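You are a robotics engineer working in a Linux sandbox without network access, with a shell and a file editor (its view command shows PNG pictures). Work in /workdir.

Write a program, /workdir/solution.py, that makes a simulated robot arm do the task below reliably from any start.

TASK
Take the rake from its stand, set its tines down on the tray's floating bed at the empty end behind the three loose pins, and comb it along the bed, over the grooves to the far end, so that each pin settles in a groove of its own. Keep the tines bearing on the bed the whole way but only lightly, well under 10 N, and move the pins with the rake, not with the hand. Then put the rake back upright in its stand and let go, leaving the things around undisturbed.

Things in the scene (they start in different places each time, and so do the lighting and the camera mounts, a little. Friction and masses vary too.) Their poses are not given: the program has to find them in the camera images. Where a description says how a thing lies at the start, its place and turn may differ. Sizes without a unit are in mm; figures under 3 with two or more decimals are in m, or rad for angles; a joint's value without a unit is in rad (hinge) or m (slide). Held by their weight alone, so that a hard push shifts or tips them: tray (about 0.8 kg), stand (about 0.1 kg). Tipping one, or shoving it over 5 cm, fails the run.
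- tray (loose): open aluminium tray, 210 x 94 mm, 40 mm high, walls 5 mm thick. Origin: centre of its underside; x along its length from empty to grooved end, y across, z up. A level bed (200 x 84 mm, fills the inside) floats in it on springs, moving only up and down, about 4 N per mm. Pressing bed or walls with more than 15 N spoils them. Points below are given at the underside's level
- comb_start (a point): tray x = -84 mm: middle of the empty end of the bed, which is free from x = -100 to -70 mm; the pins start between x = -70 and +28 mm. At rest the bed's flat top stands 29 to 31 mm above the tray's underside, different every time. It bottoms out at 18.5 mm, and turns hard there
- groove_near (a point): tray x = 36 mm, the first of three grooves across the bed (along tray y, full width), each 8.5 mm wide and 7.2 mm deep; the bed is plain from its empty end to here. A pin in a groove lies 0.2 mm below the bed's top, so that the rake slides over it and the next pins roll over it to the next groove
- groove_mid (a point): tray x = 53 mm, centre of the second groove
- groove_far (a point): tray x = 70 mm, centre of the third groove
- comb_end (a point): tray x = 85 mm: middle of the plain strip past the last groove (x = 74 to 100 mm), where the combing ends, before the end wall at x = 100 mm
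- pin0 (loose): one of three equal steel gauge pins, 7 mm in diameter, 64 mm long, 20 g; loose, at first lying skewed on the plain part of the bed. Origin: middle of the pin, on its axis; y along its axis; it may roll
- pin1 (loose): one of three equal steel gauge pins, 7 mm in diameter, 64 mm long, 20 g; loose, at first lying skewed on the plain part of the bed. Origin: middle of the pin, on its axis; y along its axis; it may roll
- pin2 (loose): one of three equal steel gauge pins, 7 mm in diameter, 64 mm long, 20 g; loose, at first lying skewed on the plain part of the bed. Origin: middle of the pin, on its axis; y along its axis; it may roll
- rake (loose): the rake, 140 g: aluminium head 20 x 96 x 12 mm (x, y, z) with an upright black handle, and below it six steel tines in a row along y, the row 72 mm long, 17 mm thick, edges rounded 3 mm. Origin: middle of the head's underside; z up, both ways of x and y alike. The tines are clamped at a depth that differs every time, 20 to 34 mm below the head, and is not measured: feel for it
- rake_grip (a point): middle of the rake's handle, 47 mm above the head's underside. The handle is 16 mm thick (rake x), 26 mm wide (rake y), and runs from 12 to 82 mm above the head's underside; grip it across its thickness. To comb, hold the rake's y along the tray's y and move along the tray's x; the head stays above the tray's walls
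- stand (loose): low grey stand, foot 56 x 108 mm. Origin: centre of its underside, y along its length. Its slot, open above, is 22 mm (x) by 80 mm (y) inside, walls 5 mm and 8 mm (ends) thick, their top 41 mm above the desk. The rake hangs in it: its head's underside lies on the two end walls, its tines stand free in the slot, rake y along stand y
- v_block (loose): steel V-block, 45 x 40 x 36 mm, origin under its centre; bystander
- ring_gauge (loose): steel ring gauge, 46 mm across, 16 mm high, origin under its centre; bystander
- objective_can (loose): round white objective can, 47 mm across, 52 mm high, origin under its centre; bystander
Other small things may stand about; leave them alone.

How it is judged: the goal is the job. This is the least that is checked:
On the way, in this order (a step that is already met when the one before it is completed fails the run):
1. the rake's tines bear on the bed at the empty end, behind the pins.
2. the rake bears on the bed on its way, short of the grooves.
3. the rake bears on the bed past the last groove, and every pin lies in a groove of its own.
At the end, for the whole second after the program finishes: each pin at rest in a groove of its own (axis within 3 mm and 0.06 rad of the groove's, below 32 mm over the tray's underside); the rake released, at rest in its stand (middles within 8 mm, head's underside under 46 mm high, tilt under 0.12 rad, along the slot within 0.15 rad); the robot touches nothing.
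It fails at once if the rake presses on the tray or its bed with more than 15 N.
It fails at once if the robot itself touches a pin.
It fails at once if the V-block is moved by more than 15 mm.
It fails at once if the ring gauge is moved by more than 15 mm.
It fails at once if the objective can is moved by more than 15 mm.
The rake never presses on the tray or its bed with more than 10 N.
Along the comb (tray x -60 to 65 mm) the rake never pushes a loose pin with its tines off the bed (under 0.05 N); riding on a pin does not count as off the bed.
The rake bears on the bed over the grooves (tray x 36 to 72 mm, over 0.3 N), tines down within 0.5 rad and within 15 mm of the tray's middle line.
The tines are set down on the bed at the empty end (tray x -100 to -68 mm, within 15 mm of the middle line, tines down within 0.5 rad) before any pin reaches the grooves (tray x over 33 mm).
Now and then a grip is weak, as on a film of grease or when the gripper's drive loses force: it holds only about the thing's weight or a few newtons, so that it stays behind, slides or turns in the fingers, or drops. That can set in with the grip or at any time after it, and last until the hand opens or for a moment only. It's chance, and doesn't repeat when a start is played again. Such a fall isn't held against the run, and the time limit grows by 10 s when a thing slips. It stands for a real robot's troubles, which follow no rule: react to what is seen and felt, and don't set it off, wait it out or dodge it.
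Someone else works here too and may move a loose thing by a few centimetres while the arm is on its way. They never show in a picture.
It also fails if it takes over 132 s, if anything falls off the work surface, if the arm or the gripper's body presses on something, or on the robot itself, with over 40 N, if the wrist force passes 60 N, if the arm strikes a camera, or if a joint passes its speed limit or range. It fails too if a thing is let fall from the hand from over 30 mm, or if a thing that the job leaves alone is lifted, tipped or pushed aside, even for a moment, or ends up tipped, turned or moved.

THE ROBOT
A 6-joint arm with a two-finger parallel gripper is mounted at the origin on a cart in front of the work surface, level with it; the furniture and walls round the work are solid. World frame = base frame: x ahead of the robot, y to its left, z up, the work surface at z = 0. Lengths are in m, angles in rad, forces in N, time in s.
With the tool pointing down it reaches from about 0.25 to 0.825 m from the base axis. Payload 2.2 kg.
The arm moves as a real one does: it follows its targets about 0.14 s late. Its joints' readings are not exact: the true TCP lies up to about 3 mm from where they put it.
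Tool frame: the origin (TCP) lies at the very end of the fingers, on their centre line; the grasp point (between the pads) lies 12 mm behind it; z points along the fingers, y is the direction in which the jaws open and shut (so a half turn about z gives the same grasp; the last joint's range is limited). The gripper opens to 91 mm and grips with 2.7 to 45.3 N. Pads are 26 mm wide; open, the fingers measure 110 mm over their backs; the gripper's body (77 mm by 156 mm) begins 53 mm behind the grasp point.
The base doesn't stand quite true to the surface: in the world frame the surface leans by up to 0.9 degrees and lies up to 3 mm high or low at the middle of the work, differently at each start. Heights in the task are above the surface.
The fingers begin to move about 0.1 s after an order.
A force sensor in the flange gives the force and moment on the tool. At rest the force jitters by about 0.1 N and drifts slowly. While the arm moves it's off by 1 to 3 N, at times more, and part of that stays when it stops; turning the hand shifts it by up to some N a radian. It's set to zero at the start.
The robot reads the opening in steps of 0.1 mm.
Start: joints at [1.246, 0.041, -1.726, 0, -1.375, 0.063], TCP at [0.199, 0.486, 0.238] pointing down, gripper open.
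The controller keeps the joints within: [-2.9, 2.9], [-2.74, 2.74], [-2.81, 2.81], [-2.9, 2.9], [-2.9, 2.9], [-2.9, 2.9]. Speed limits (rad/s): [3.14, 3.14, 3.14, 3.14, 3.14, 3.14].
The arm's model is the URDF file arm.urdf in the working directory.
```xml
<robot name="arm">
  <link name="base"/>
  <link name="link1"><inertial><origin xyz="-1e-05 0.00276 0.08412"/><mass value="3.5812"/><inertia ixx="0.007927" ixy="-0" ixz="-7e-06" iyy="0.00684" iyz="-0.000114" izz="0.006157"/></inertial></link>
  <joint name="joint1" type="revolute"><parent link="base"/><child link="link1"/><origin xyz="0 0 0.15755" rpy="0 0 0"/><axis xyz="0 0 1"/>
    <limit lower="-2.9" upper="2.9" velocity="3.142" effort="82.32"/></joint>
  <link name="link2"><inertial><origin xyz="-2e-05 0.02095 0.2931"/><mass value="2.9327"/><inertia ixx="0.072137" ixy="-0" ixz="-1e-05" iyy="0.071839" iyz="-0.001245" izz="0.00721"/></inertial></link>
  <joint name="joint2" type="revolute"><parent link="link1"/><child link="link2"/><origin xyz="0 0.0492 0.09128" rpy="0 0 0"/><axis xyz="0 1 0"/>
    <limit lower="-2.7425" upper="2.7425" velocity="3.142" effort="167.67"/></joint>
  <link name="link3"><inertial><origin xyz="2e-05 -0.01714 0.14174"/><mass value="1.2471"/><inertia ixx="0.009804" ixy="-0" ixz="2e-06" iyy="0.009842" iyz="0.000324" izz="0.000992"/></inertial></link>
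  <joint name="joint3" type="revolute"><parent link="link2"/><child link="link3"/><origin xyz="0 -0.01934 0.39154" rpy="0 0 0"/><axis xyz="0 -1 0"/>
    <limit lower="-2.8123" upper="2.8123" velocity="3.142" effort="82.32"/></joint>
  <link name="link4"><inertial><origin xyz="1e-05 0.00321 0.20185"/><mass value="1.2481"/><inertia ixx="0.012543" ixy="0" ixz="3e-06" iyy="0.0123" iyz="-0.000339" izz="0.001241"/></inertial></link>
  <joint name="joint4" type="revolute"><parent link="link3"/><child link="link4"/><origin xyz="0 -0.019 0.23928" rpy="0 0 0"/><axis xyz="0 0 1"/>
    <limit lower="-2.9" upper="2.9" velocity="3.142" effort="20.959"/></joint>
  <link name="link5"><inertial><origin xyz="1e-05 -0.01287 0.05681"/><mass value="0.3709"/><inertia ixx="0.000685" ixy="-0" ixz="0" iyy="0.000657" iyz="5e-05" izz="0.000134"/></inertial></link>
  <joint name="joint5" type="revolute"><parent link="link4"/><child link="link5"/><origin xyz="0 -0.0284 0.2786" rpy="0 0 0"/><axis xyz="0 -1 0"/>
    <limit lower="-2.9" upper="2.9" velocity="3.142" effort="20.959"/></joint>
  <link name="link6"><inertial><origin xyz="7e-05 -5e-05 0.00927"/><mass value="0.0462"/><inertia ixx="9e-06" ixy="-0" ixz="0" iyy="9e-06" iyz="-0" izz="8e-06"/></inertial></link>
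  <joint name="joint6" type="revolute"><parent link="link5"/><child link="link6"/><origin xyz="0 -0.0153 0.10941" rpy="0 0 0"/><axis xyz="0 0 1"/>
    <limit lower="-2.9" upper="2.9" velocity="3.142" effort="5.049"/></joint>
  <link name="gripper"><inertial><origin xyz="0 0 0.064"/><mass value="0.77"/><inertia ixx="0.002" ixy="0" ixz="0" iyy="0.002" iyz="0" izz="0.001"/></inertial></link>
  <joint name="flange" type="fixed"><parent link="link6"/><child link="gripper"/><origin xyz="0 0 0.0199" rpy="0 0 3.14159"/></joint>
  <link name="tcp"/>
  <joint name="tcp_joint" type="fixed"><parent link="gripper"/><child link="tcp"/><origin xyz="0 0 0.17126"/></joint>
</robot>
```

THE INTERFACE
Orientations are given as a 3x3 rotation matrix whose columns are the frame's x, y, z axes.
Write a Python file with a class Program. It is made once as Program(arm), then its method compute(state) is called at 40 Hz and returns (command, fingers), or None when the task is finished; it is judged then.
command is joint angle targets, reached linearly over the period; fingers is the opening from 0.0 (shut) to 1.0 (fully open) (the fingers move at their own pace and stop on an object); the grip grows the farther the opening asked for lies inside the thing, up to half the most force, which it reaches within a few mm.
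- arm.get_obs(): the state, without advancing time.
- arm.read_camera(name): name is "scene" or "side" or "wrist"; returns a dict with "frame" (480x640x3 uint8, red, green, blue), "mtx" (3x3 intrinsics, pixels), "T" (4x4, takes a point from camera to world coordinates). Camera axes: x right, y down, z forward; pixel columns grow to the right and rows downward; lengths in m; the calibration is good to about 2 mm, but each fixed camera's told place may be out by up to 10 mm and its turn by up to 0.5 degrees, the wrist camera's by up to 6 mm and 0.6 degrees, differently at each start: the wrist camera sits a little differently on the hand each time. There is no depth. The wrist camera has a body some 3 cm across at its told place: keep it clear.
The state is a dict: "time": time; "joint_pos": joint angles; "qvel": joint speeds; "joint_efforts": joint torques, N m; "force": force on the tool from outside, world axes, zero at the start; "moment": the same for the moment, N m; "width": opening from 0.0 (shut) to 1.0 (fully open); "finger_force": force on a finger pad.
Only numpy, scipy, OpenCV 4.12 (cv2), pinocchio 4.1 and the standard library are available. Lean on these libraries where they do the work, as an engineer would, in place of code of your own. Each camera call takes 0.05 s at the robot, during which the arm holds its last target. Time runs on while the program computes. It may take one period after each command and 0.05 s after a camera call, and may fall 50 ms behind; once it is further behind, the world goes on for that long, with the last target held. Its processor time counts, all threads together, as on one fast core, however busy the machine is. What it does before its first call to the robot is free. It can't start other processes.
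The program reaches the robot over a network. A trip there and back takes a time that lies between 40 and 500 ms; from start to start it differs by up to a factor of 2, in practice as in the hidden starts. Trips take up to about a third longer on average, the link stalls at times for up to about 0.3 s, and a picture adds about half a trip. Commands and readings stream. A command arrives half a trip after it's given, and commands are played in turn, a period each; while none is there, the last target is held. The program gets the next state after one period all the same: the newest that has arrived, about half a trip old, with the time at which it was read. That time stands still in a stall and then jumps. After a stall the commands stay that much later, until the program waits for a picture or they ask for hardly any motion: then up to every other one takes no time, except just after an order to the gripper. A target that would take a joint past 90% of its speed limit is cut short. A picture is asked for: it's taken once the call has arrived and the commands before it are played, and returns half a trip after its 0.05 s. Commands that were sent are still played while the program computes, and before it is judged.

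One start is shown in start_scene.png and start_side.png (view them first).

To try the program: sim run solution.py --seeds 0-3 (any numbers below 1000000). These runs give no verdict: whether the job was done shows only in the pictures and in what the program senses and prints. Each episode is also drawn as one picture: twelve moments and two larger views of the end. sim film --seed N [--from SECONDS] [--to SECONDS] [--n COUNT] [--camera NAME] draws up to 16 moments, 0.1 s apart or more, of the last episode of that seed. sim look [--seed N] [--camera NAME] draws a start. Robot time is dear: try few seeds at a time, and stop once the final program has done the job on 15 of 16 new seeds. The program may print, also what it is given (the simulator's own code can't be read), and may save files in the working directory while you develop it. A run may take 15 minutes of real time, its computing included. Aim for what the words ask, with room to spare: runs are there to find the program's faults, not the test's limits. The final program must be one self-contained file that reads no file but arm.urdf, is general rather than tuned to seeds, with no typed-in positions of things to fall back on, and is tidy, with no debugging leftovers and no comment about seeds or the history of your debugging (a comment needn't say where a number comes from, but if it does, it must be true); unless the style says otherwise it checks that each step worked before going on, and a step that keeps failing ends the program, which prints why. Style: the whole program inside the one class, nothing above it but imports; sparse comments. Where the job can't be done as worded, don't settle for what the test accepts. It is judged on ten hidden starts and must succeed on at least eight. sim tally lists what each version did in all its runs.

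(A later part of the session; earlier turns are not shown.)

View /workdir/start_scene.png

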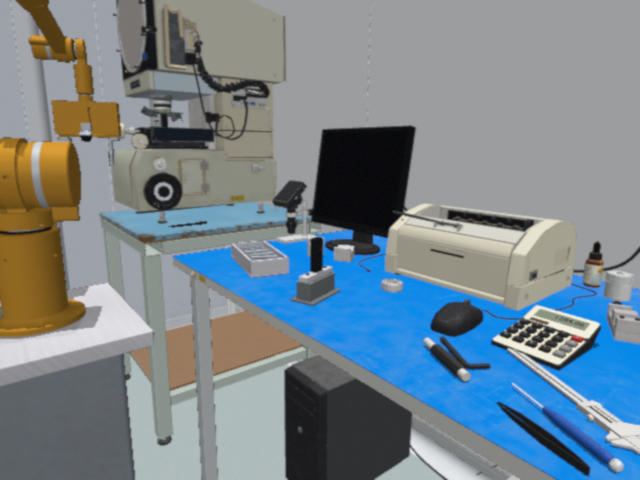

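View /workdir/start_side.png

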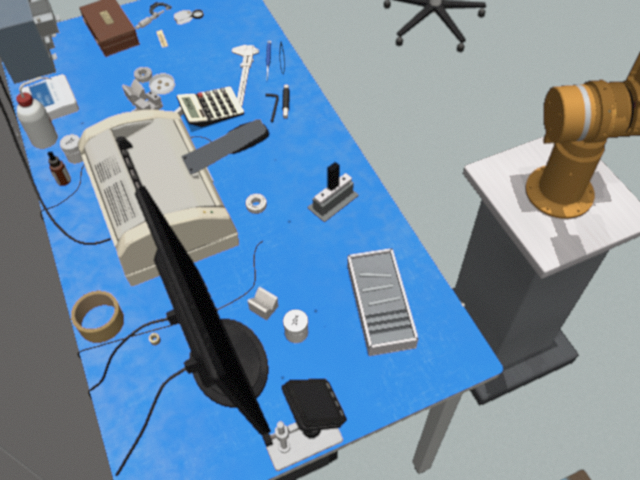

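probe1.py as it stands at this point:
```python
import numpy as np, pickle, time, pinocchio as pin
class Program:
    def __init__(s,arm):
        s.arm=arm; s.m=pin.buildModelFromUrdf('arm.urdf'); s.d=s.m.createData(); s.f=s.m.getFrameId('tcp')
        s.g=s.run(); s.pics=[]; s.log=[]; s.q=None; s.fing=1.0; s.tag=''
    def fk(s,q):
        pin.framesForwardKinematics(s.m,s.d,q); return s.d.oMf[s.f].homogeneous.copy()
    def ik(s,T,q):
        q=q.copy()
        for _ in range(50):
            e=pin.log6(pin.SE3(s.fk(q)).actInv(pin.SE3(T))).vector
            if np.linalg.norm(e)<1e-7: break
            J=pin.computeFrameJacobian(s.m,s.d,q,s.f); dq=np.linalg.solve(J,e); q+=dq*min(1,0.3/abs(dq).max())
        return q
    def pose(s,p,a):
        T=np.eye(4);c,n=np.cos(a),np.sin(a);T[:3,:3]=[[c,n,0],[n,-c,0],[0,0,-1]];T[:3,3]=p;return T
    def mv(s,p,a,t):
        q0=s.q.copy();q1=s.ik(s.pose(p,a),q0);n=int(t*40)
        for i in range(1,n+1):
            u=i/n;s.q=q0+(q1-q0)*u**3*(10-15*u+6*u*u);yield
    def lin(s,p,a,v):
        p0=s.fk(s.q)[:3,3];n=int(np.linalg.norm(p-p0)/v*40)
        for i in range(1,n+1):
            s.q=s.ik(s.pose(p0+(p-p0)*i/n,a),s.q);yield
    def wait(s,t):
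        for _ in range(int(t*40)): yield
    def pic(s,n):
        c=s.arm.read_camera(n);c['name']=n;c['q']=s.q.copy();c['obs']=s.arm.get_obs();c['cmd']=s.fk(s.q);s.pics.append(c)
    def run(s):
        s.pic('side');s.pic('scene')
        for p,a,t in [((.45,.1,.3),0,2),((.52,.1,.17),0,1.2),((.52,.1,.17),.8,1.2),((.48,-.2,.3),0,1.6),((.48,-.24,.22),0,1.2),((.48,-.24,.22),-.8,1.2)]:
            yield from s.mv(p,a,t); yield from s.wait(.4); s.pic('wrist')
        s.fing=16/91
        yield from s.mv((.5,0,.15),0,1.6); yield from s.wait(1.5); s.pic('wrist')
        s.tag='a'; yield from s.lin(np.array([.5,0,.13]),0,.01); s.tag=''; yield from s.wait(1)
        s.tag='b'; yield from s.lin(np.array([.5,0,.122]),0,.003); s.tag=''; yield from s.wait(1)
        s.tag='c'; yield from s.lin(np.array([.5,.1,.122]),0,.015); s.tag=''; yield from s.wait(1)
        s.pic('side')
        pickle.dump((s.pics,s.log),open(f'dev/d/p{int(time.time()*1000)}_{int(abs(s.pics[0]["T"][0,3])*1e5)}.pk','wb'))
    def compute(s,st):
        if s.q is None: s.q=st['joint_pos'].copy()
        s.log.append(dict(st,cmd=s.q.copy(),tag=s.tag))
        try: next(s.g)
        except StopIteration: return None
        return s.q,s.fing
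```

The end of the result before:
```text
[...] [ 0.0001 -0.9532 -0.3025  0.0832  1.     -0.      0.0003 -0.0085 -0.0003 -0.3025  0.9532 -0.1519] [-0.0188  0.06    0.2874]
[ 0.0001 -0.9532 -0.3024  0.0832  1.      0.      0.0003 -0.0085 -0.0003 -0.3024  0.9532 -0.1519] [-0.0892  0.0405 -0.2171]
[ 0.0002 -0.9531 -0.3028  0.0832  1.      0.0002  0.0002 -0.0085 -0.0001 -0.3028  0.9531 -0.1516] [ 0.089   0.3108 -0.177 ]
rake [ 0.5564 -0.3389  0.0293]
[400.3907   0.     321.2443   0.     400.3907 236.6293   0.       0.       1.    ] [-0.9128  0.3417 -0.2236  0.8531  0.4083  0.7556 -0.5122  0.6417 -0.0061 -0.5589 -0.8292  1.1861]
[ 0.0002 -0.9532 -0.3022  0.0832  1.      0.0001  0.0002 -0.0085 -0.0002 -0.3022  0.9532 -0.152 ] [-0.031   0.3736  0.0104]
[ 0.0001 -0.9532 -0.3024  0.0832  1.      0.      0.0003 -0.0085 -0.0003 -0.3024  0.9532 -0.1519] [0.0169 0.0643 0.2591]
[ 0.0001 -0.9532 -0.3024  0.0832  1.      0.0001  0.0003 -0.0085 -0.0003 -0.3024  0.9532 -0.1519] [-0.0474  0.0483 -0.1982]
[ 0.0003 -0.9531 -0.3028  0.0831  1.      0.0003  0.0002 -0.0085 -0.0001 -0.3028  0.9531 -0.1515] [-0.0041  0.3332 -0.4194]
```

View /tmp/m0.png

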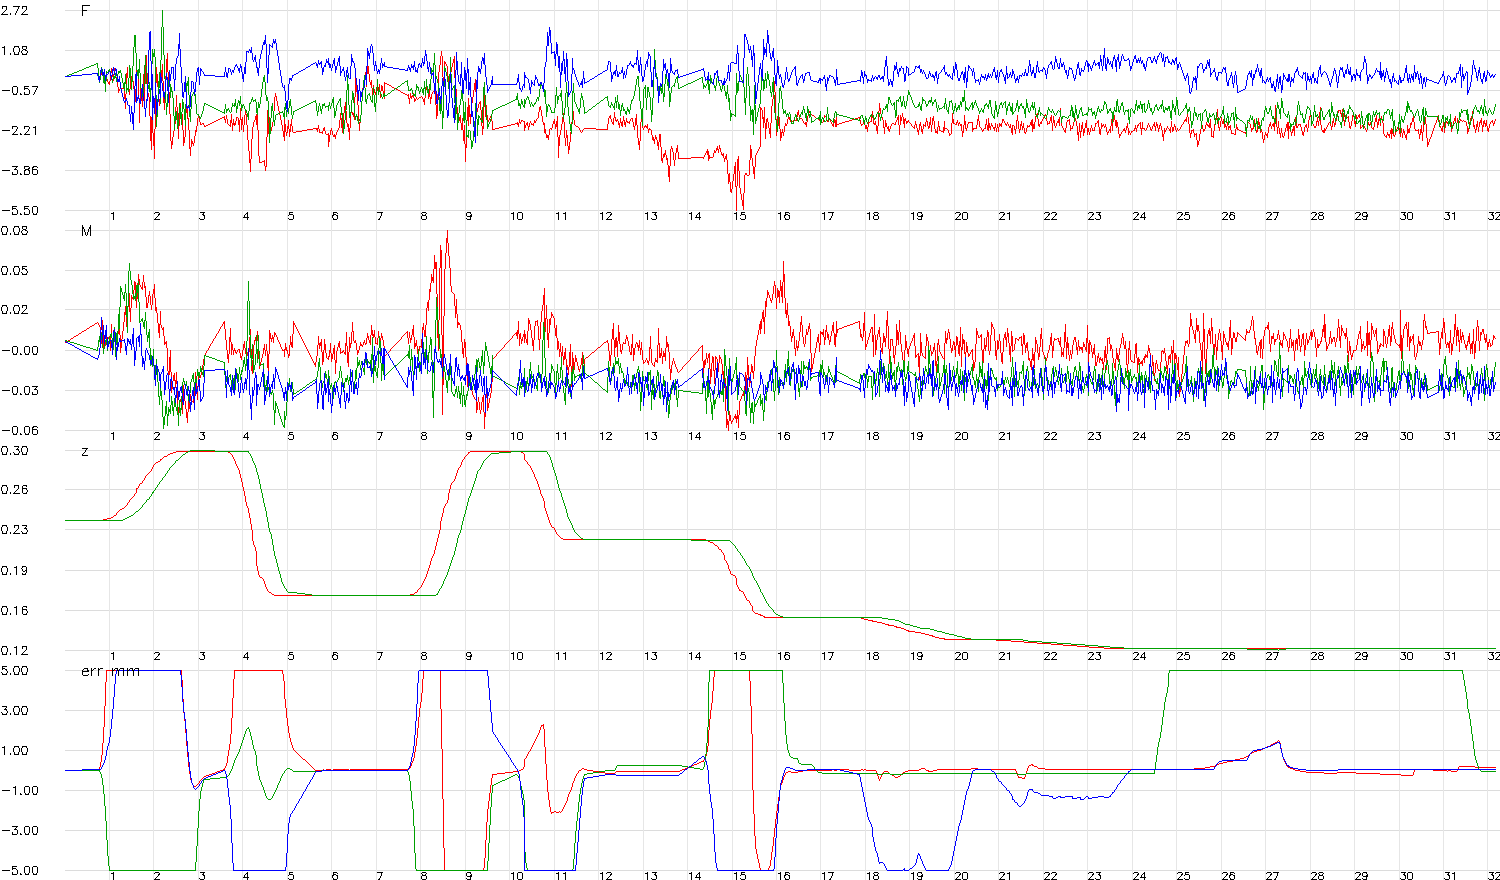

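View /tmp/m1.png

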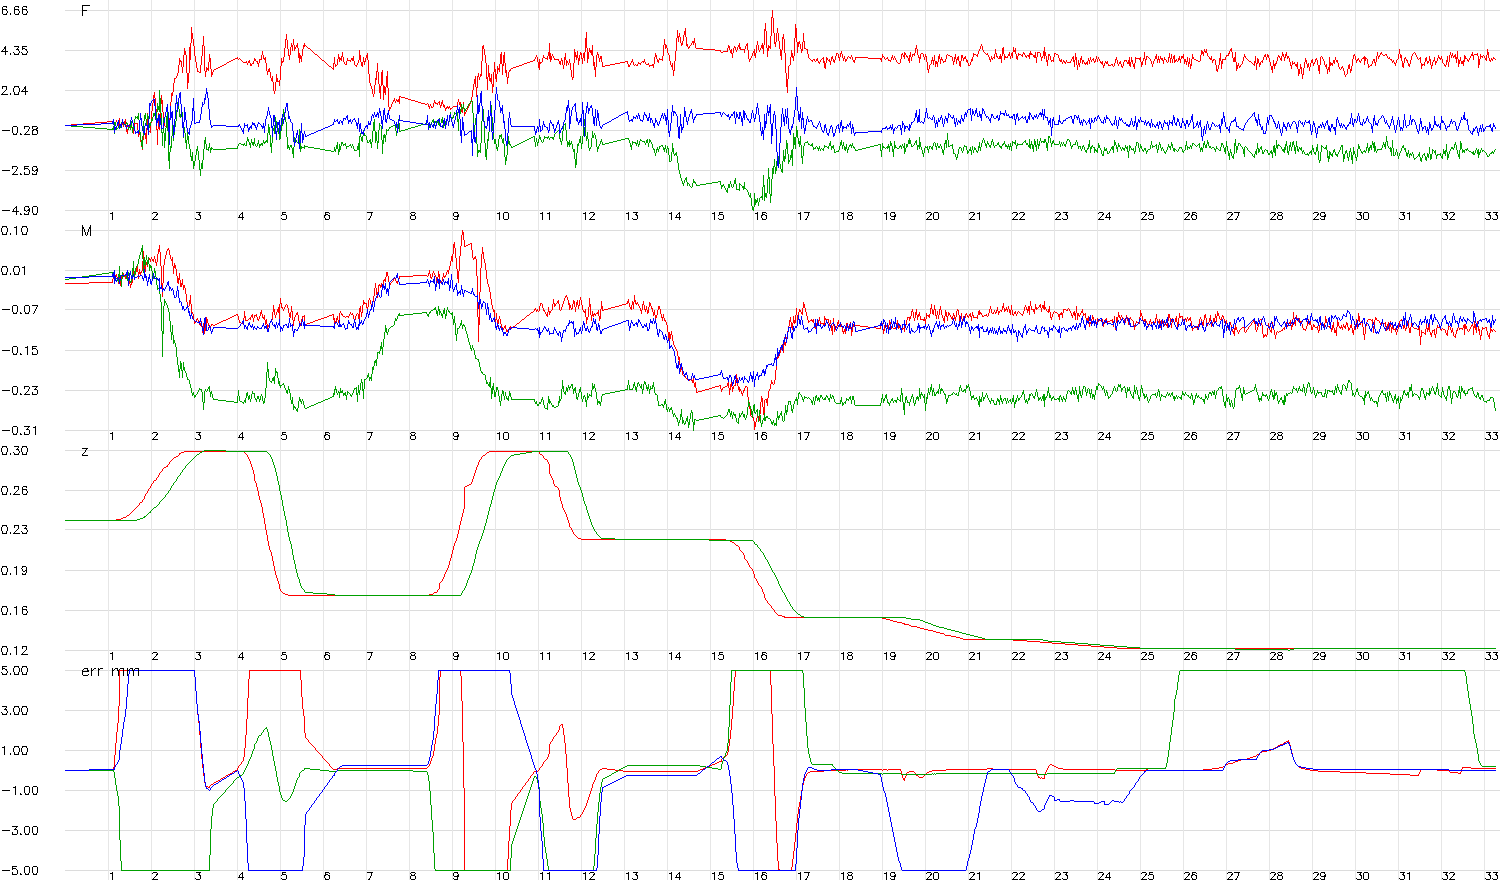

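```bash
cd /workdir; cat > dev/a2.py <<'E'
exec(open('dev/a1.py').read().split('pan=[]')[0])
import cv2
f=sorted(glob.glob('dev/d/p*'))[0]
P,L=pickle.load(open(f,'rb'));L=[l for l in L if l['time']>17.5]
t=np.array([l['time'] for l in L]);C=np.array([l['cmd'] for l in L]);Q=np.array([l['joint_pos'] for l in L]);E=np.array([l['joint_efforts'] for l in L])
s=t>24
plot('/tmp/m0.png',t[s],[(f'j{j+1} mrad',1e3*(np.c_[C[:,j],Q[:,j]]-C[s][0,j])[s].clip(-.012,.012)) for j in (1,2,4)]+[('eff',(E-E[s][0])[s][:,1:3]),('z',[1e3*fk(q)[2,3] for q in Q[s]])])
a=P[0]['frame'][100:200,160:300,::-1];b=P[1]['frame'][170:270,360:500,::-1]
cv2.imwrite('/tmp/m1.png',cv2.resize(np.hstack([a,b]),None,fx=6,fy=6,interpolation=cv2.INTER_CUBIC))
E
python dev/a2.py
```

View /tmp/m0.png

View /tmp/m1.png

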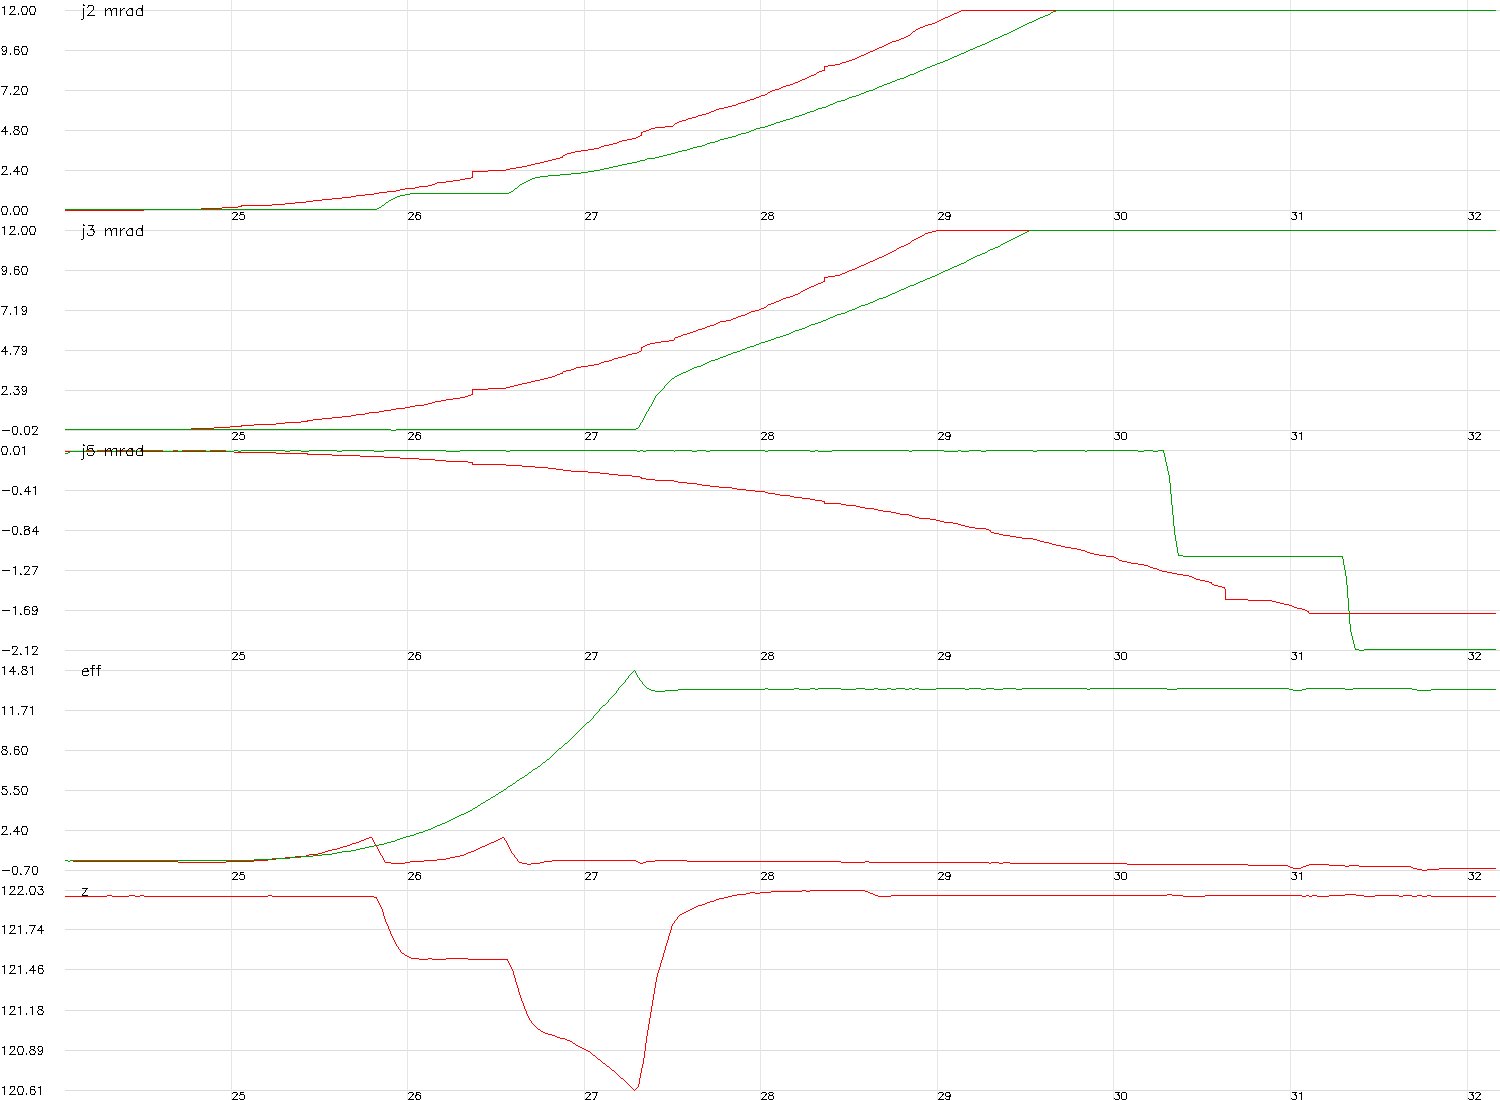

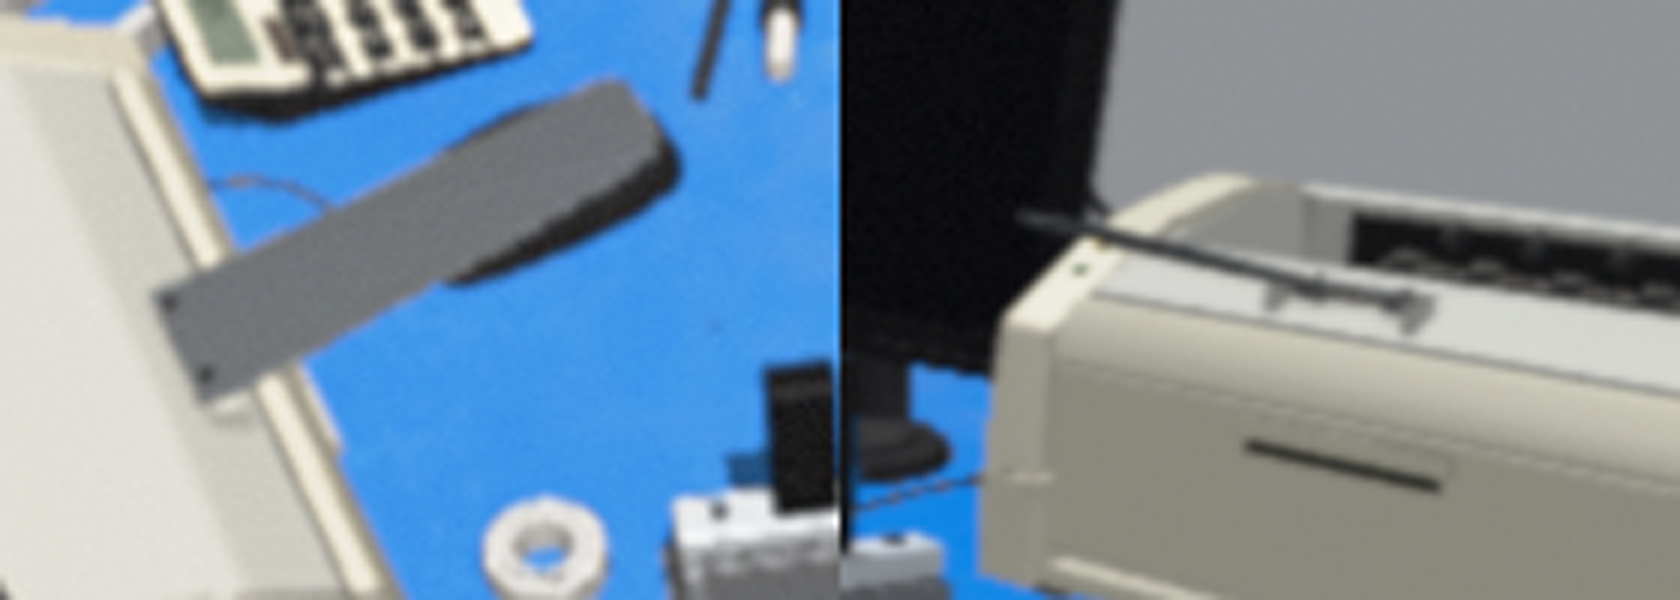

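```bash
cd /workdir; cat > dev/a3.py <<'E'
exec(open('dev/a1.py').read().split('pan=[]')[0])
f=sorted(glob.glob('dev/d/p*'))[0]
P,L=pickle.load(open(f,'rb'));W=[p for p in P if p['name']=='wrist']
print(tri([ray(P[0],269,127),ray(P[1],390,206),ray(W[3],481,100),ray(W[4],457,96),ray(W[5],262,69)]),tri([ray(P[0],263,114),ray(W[3],532,99),ray(W[4],527,95),ray(W[5],282,68)]))
print(tri([ray(P[0],194,167),ray(P[1],432,218)]),tri([ray(P[0],186,149),ray(P[1],458,221)]))
E
python dev/a3.py
python - <<'E'
s=open('probe1.py').read()
a=s.index("        s.pic('side');s.pic('scene')");b=s.index("        pickle.dump")
s=s[:a]+'''        s.pic('side');s.fing=0
        yield from s.mv((.5,0,.25),0,2); yield from s.lin(np.array([.5,0,.24]),0,.02); yield from s.wait(1)
        for j,steps in ((2,(1,1,1,-1,-2,-2)),(1,(-1,-1,-1,1,2)),(0,(1,-1,-2)),(4,(1,-1,-2))):
            s.tag=f'j{j}'
            for k in steps:
                s.q=s.q.copy(); s.q[j]+=k*1e-3; yield from s.wait(1.0)
        s.tag=''
        yield from s.mv((.625,-.295,.21),0,2); yield from s.wait(.6); s.pic('wrist'); yield from s.wait(.5)
        f0=np.mean([l['force'] for l in s.log[-10:]],0)
        for _ in s.lin(np.array([.625,-.295,.14]),0,.006):
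            if abs(s.log[-1]['force'][2]-f0[2])>2.5: print('contact',s.fk(s.log[-1]['joint_pos'])[:3,3]); break
            yield
        else:
            yield from s.wait(.5); s.pic('wrist'); s.pic('scene'); print('no contact')
        yield from s.mv((.625,-.295,.22),0,1)
'''+s[b:].replace('dev/d/p','dev/d/q')
open('probe2.py','w').write(s)
E
sim run probe2.py --seeds 2
```

```text
[ 0.576  -0.2907  0.1679] [ 0.575  -0.3106  0.1845]
[ 0.7582 -0.259   0.1324] [ 0.7617 -0.3198  0.13  ]
seed 2: ran (36.63 s)
  peaks (forces smoothed over 0.04 s; joint_speed as a share of its limit): {'wrist_N': 15.82, 'joint_speed': 0.35}
  printed:
    contact [ 0.62516119 -0.29464841  0.15648785]
seed 2 drawn, picture: /workdir/pics/film_5_2.png
1 run
```

```bash
cd /workdir; cat > dev/a4.py <<'E'
exec(open('dev/a1.py').read().split('pan=[]')[0])
import cv2
P,L=pickle.load(open(sorted(glob.glob('dev/d/q*'))[0],'rb'))
t=np.array([l['time'] for l in L]);C=np.array([l['cmd'] for l in L]);Q=np.array([l['joint_pos'] for l in L]);E=np.array([l['joint_efforts'] for l in L]);tag=np.array([l['tag'] for l in L])
pan=[];s=np.array([g!='' for g in tag])
for j in (2,1,0,4): pan+=[(f'j{j+1}',1e3*(np.c_[C[:,j],Q[:,j]]-C[s][0,j])[s]),('eff',E[s,j])]
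plot('/tmp/m0.png',t[s],pan,H=170)
# register side looks
ref=P[0];sift=cv2.SIFT_create();k0,d0=sift.detectAndCompute(cv2.cvtColor(ref['frame'],cv2.COLOR_RGB2GRAY),None)
out=[];ims=[]
for i in range(60):
    im=cv2.imread(f'dev/side/{i}.png');k,dd=sift.detectAndCompute(cv2.cvtColor(im,cv2.COLOR_BGR2GRAY),None)
    ms=[a for a,b in cv2.BFMatcher().knnMatch(dd,d0,k=2) if a.distance<.75*b.distance]
    H,_=cv2.findHomography(np.array([k[a.queryIdx].pt for a in ms]),np.array([k0[a.trainIdx].pt for a in ms]),cv2.RANSAC,2)
    w=cv2.warpPerspective(im,H,(640,480));cv2.imwrite(f'dev/side/r{i}.png',w)
    # top view at head-top height
    xs,ys=np.meshgrid(np.arange(.40,.68,.001),np.arange(-.12,-.42,-.001),indexing='ij');X=np.stack([xs[::-1],ys,0*xs+.053],-1)
    c=(X-ref['T'][:3,3])@ref['T'][:3,:3]@ref['mtx'].T;o=cv2.remap(w,(c[...,0]/c[...,2]).astype('f4'),(c[...,1]/c[...,2]).astype('f4'),1)
    cv2.rectangle(o,(150,0),(210,108),(0,0,255));cv2.putText(o,str(i),(5,270),0,.9,(0,255,255),2);ims.append(cv2.resize(o,None,fx=.64,fy=.64))
cv2.imwrite('/tmp/m1.png',np.vstack([np.hstack(ims[i*10:i*10+10]) for i in range(6)]))
E
python dev/a4.py
```

View /tmp/m0.png

View /tmp/m1.png

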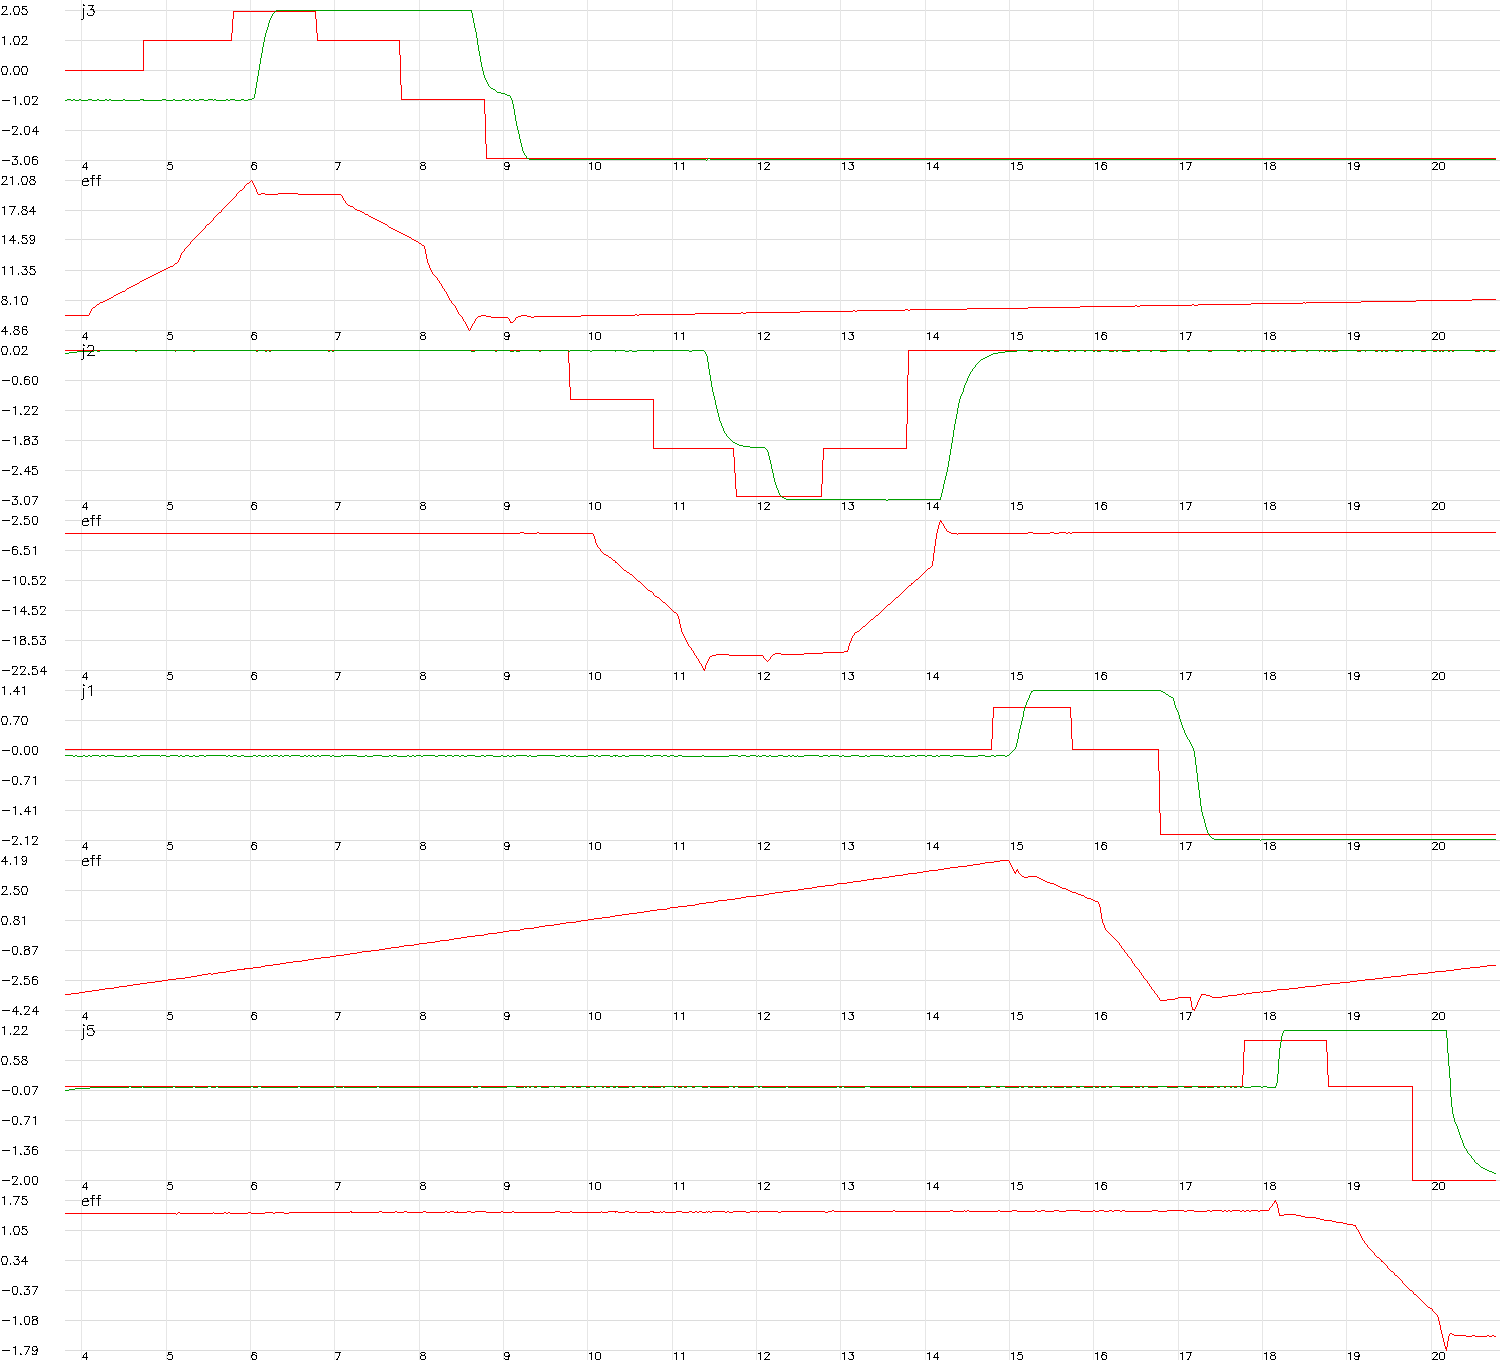

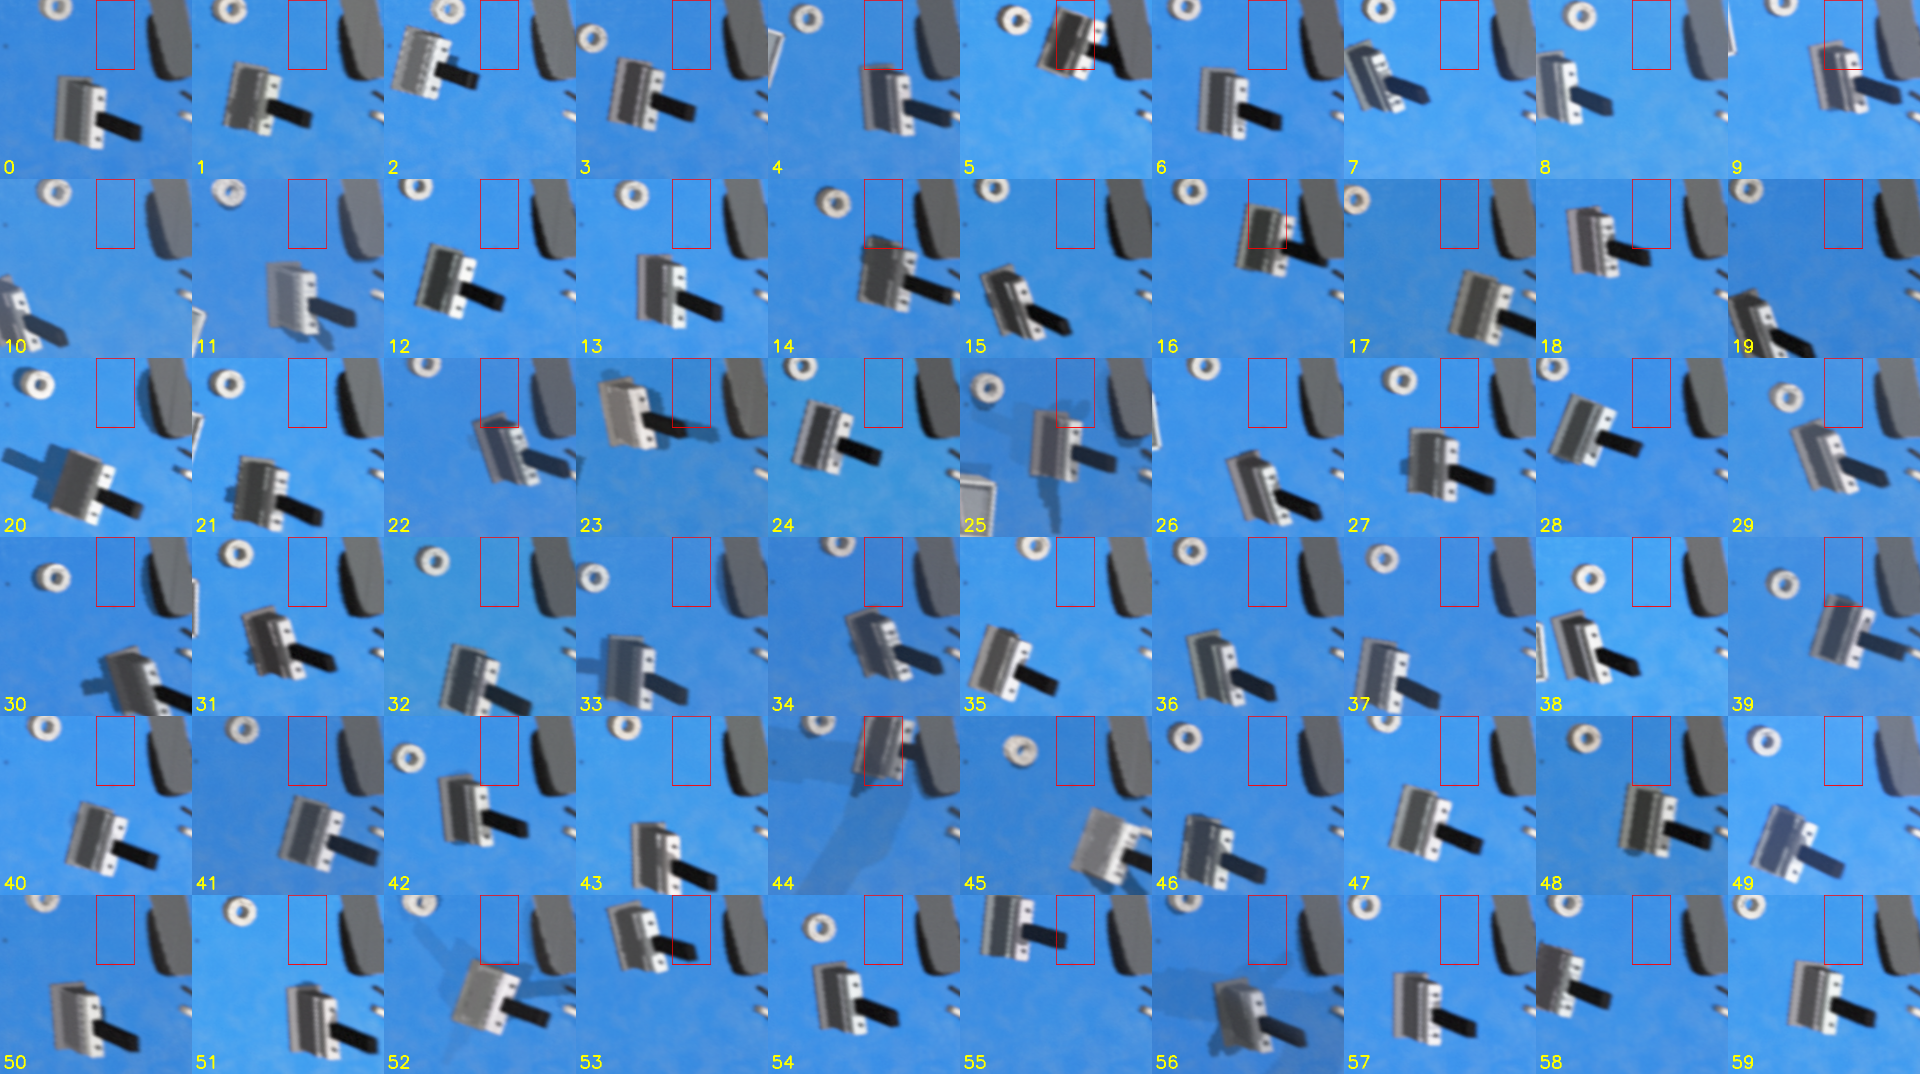

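```bash
cd /workdir; cat > dev/z.py <<'E'
import pickle,glob,cv2,numpy as np
F=sorted(glob.glob('dev/d/p*'));o=[]
for f,i,(x,y) in [(F[0],4,(255,45)),(F[0],5,(190,85)),(F[2],4,(355,85)),(F[2],5,(280,40))]:
    W=[p for p in pickle.load(open(f,'rb'))[0] if p['name']=='wrist'];o.append(cv2.resize(W[i]['frame'][y:y+160,x:x+150,::-1],None,fx=3,fy=3,interpolation=cv2.INTER_NEAREST))
W=[p for p in pickle.load(open(F[1],'rb'))[0] if p['name']=='wrist']
b=np.hstack([cv2.resize(W[1]['frame'][95:295,270:600,::-1],(1000,606),interpolation=0),cv2.resize(W[6]['frame'][:,:,::-1],(800,606))])
cv2.imwrite('/tmp/m.png',np.vstack([np.hstack(o),b]))
E
python dev/z.py
```

View /tmp/m.png

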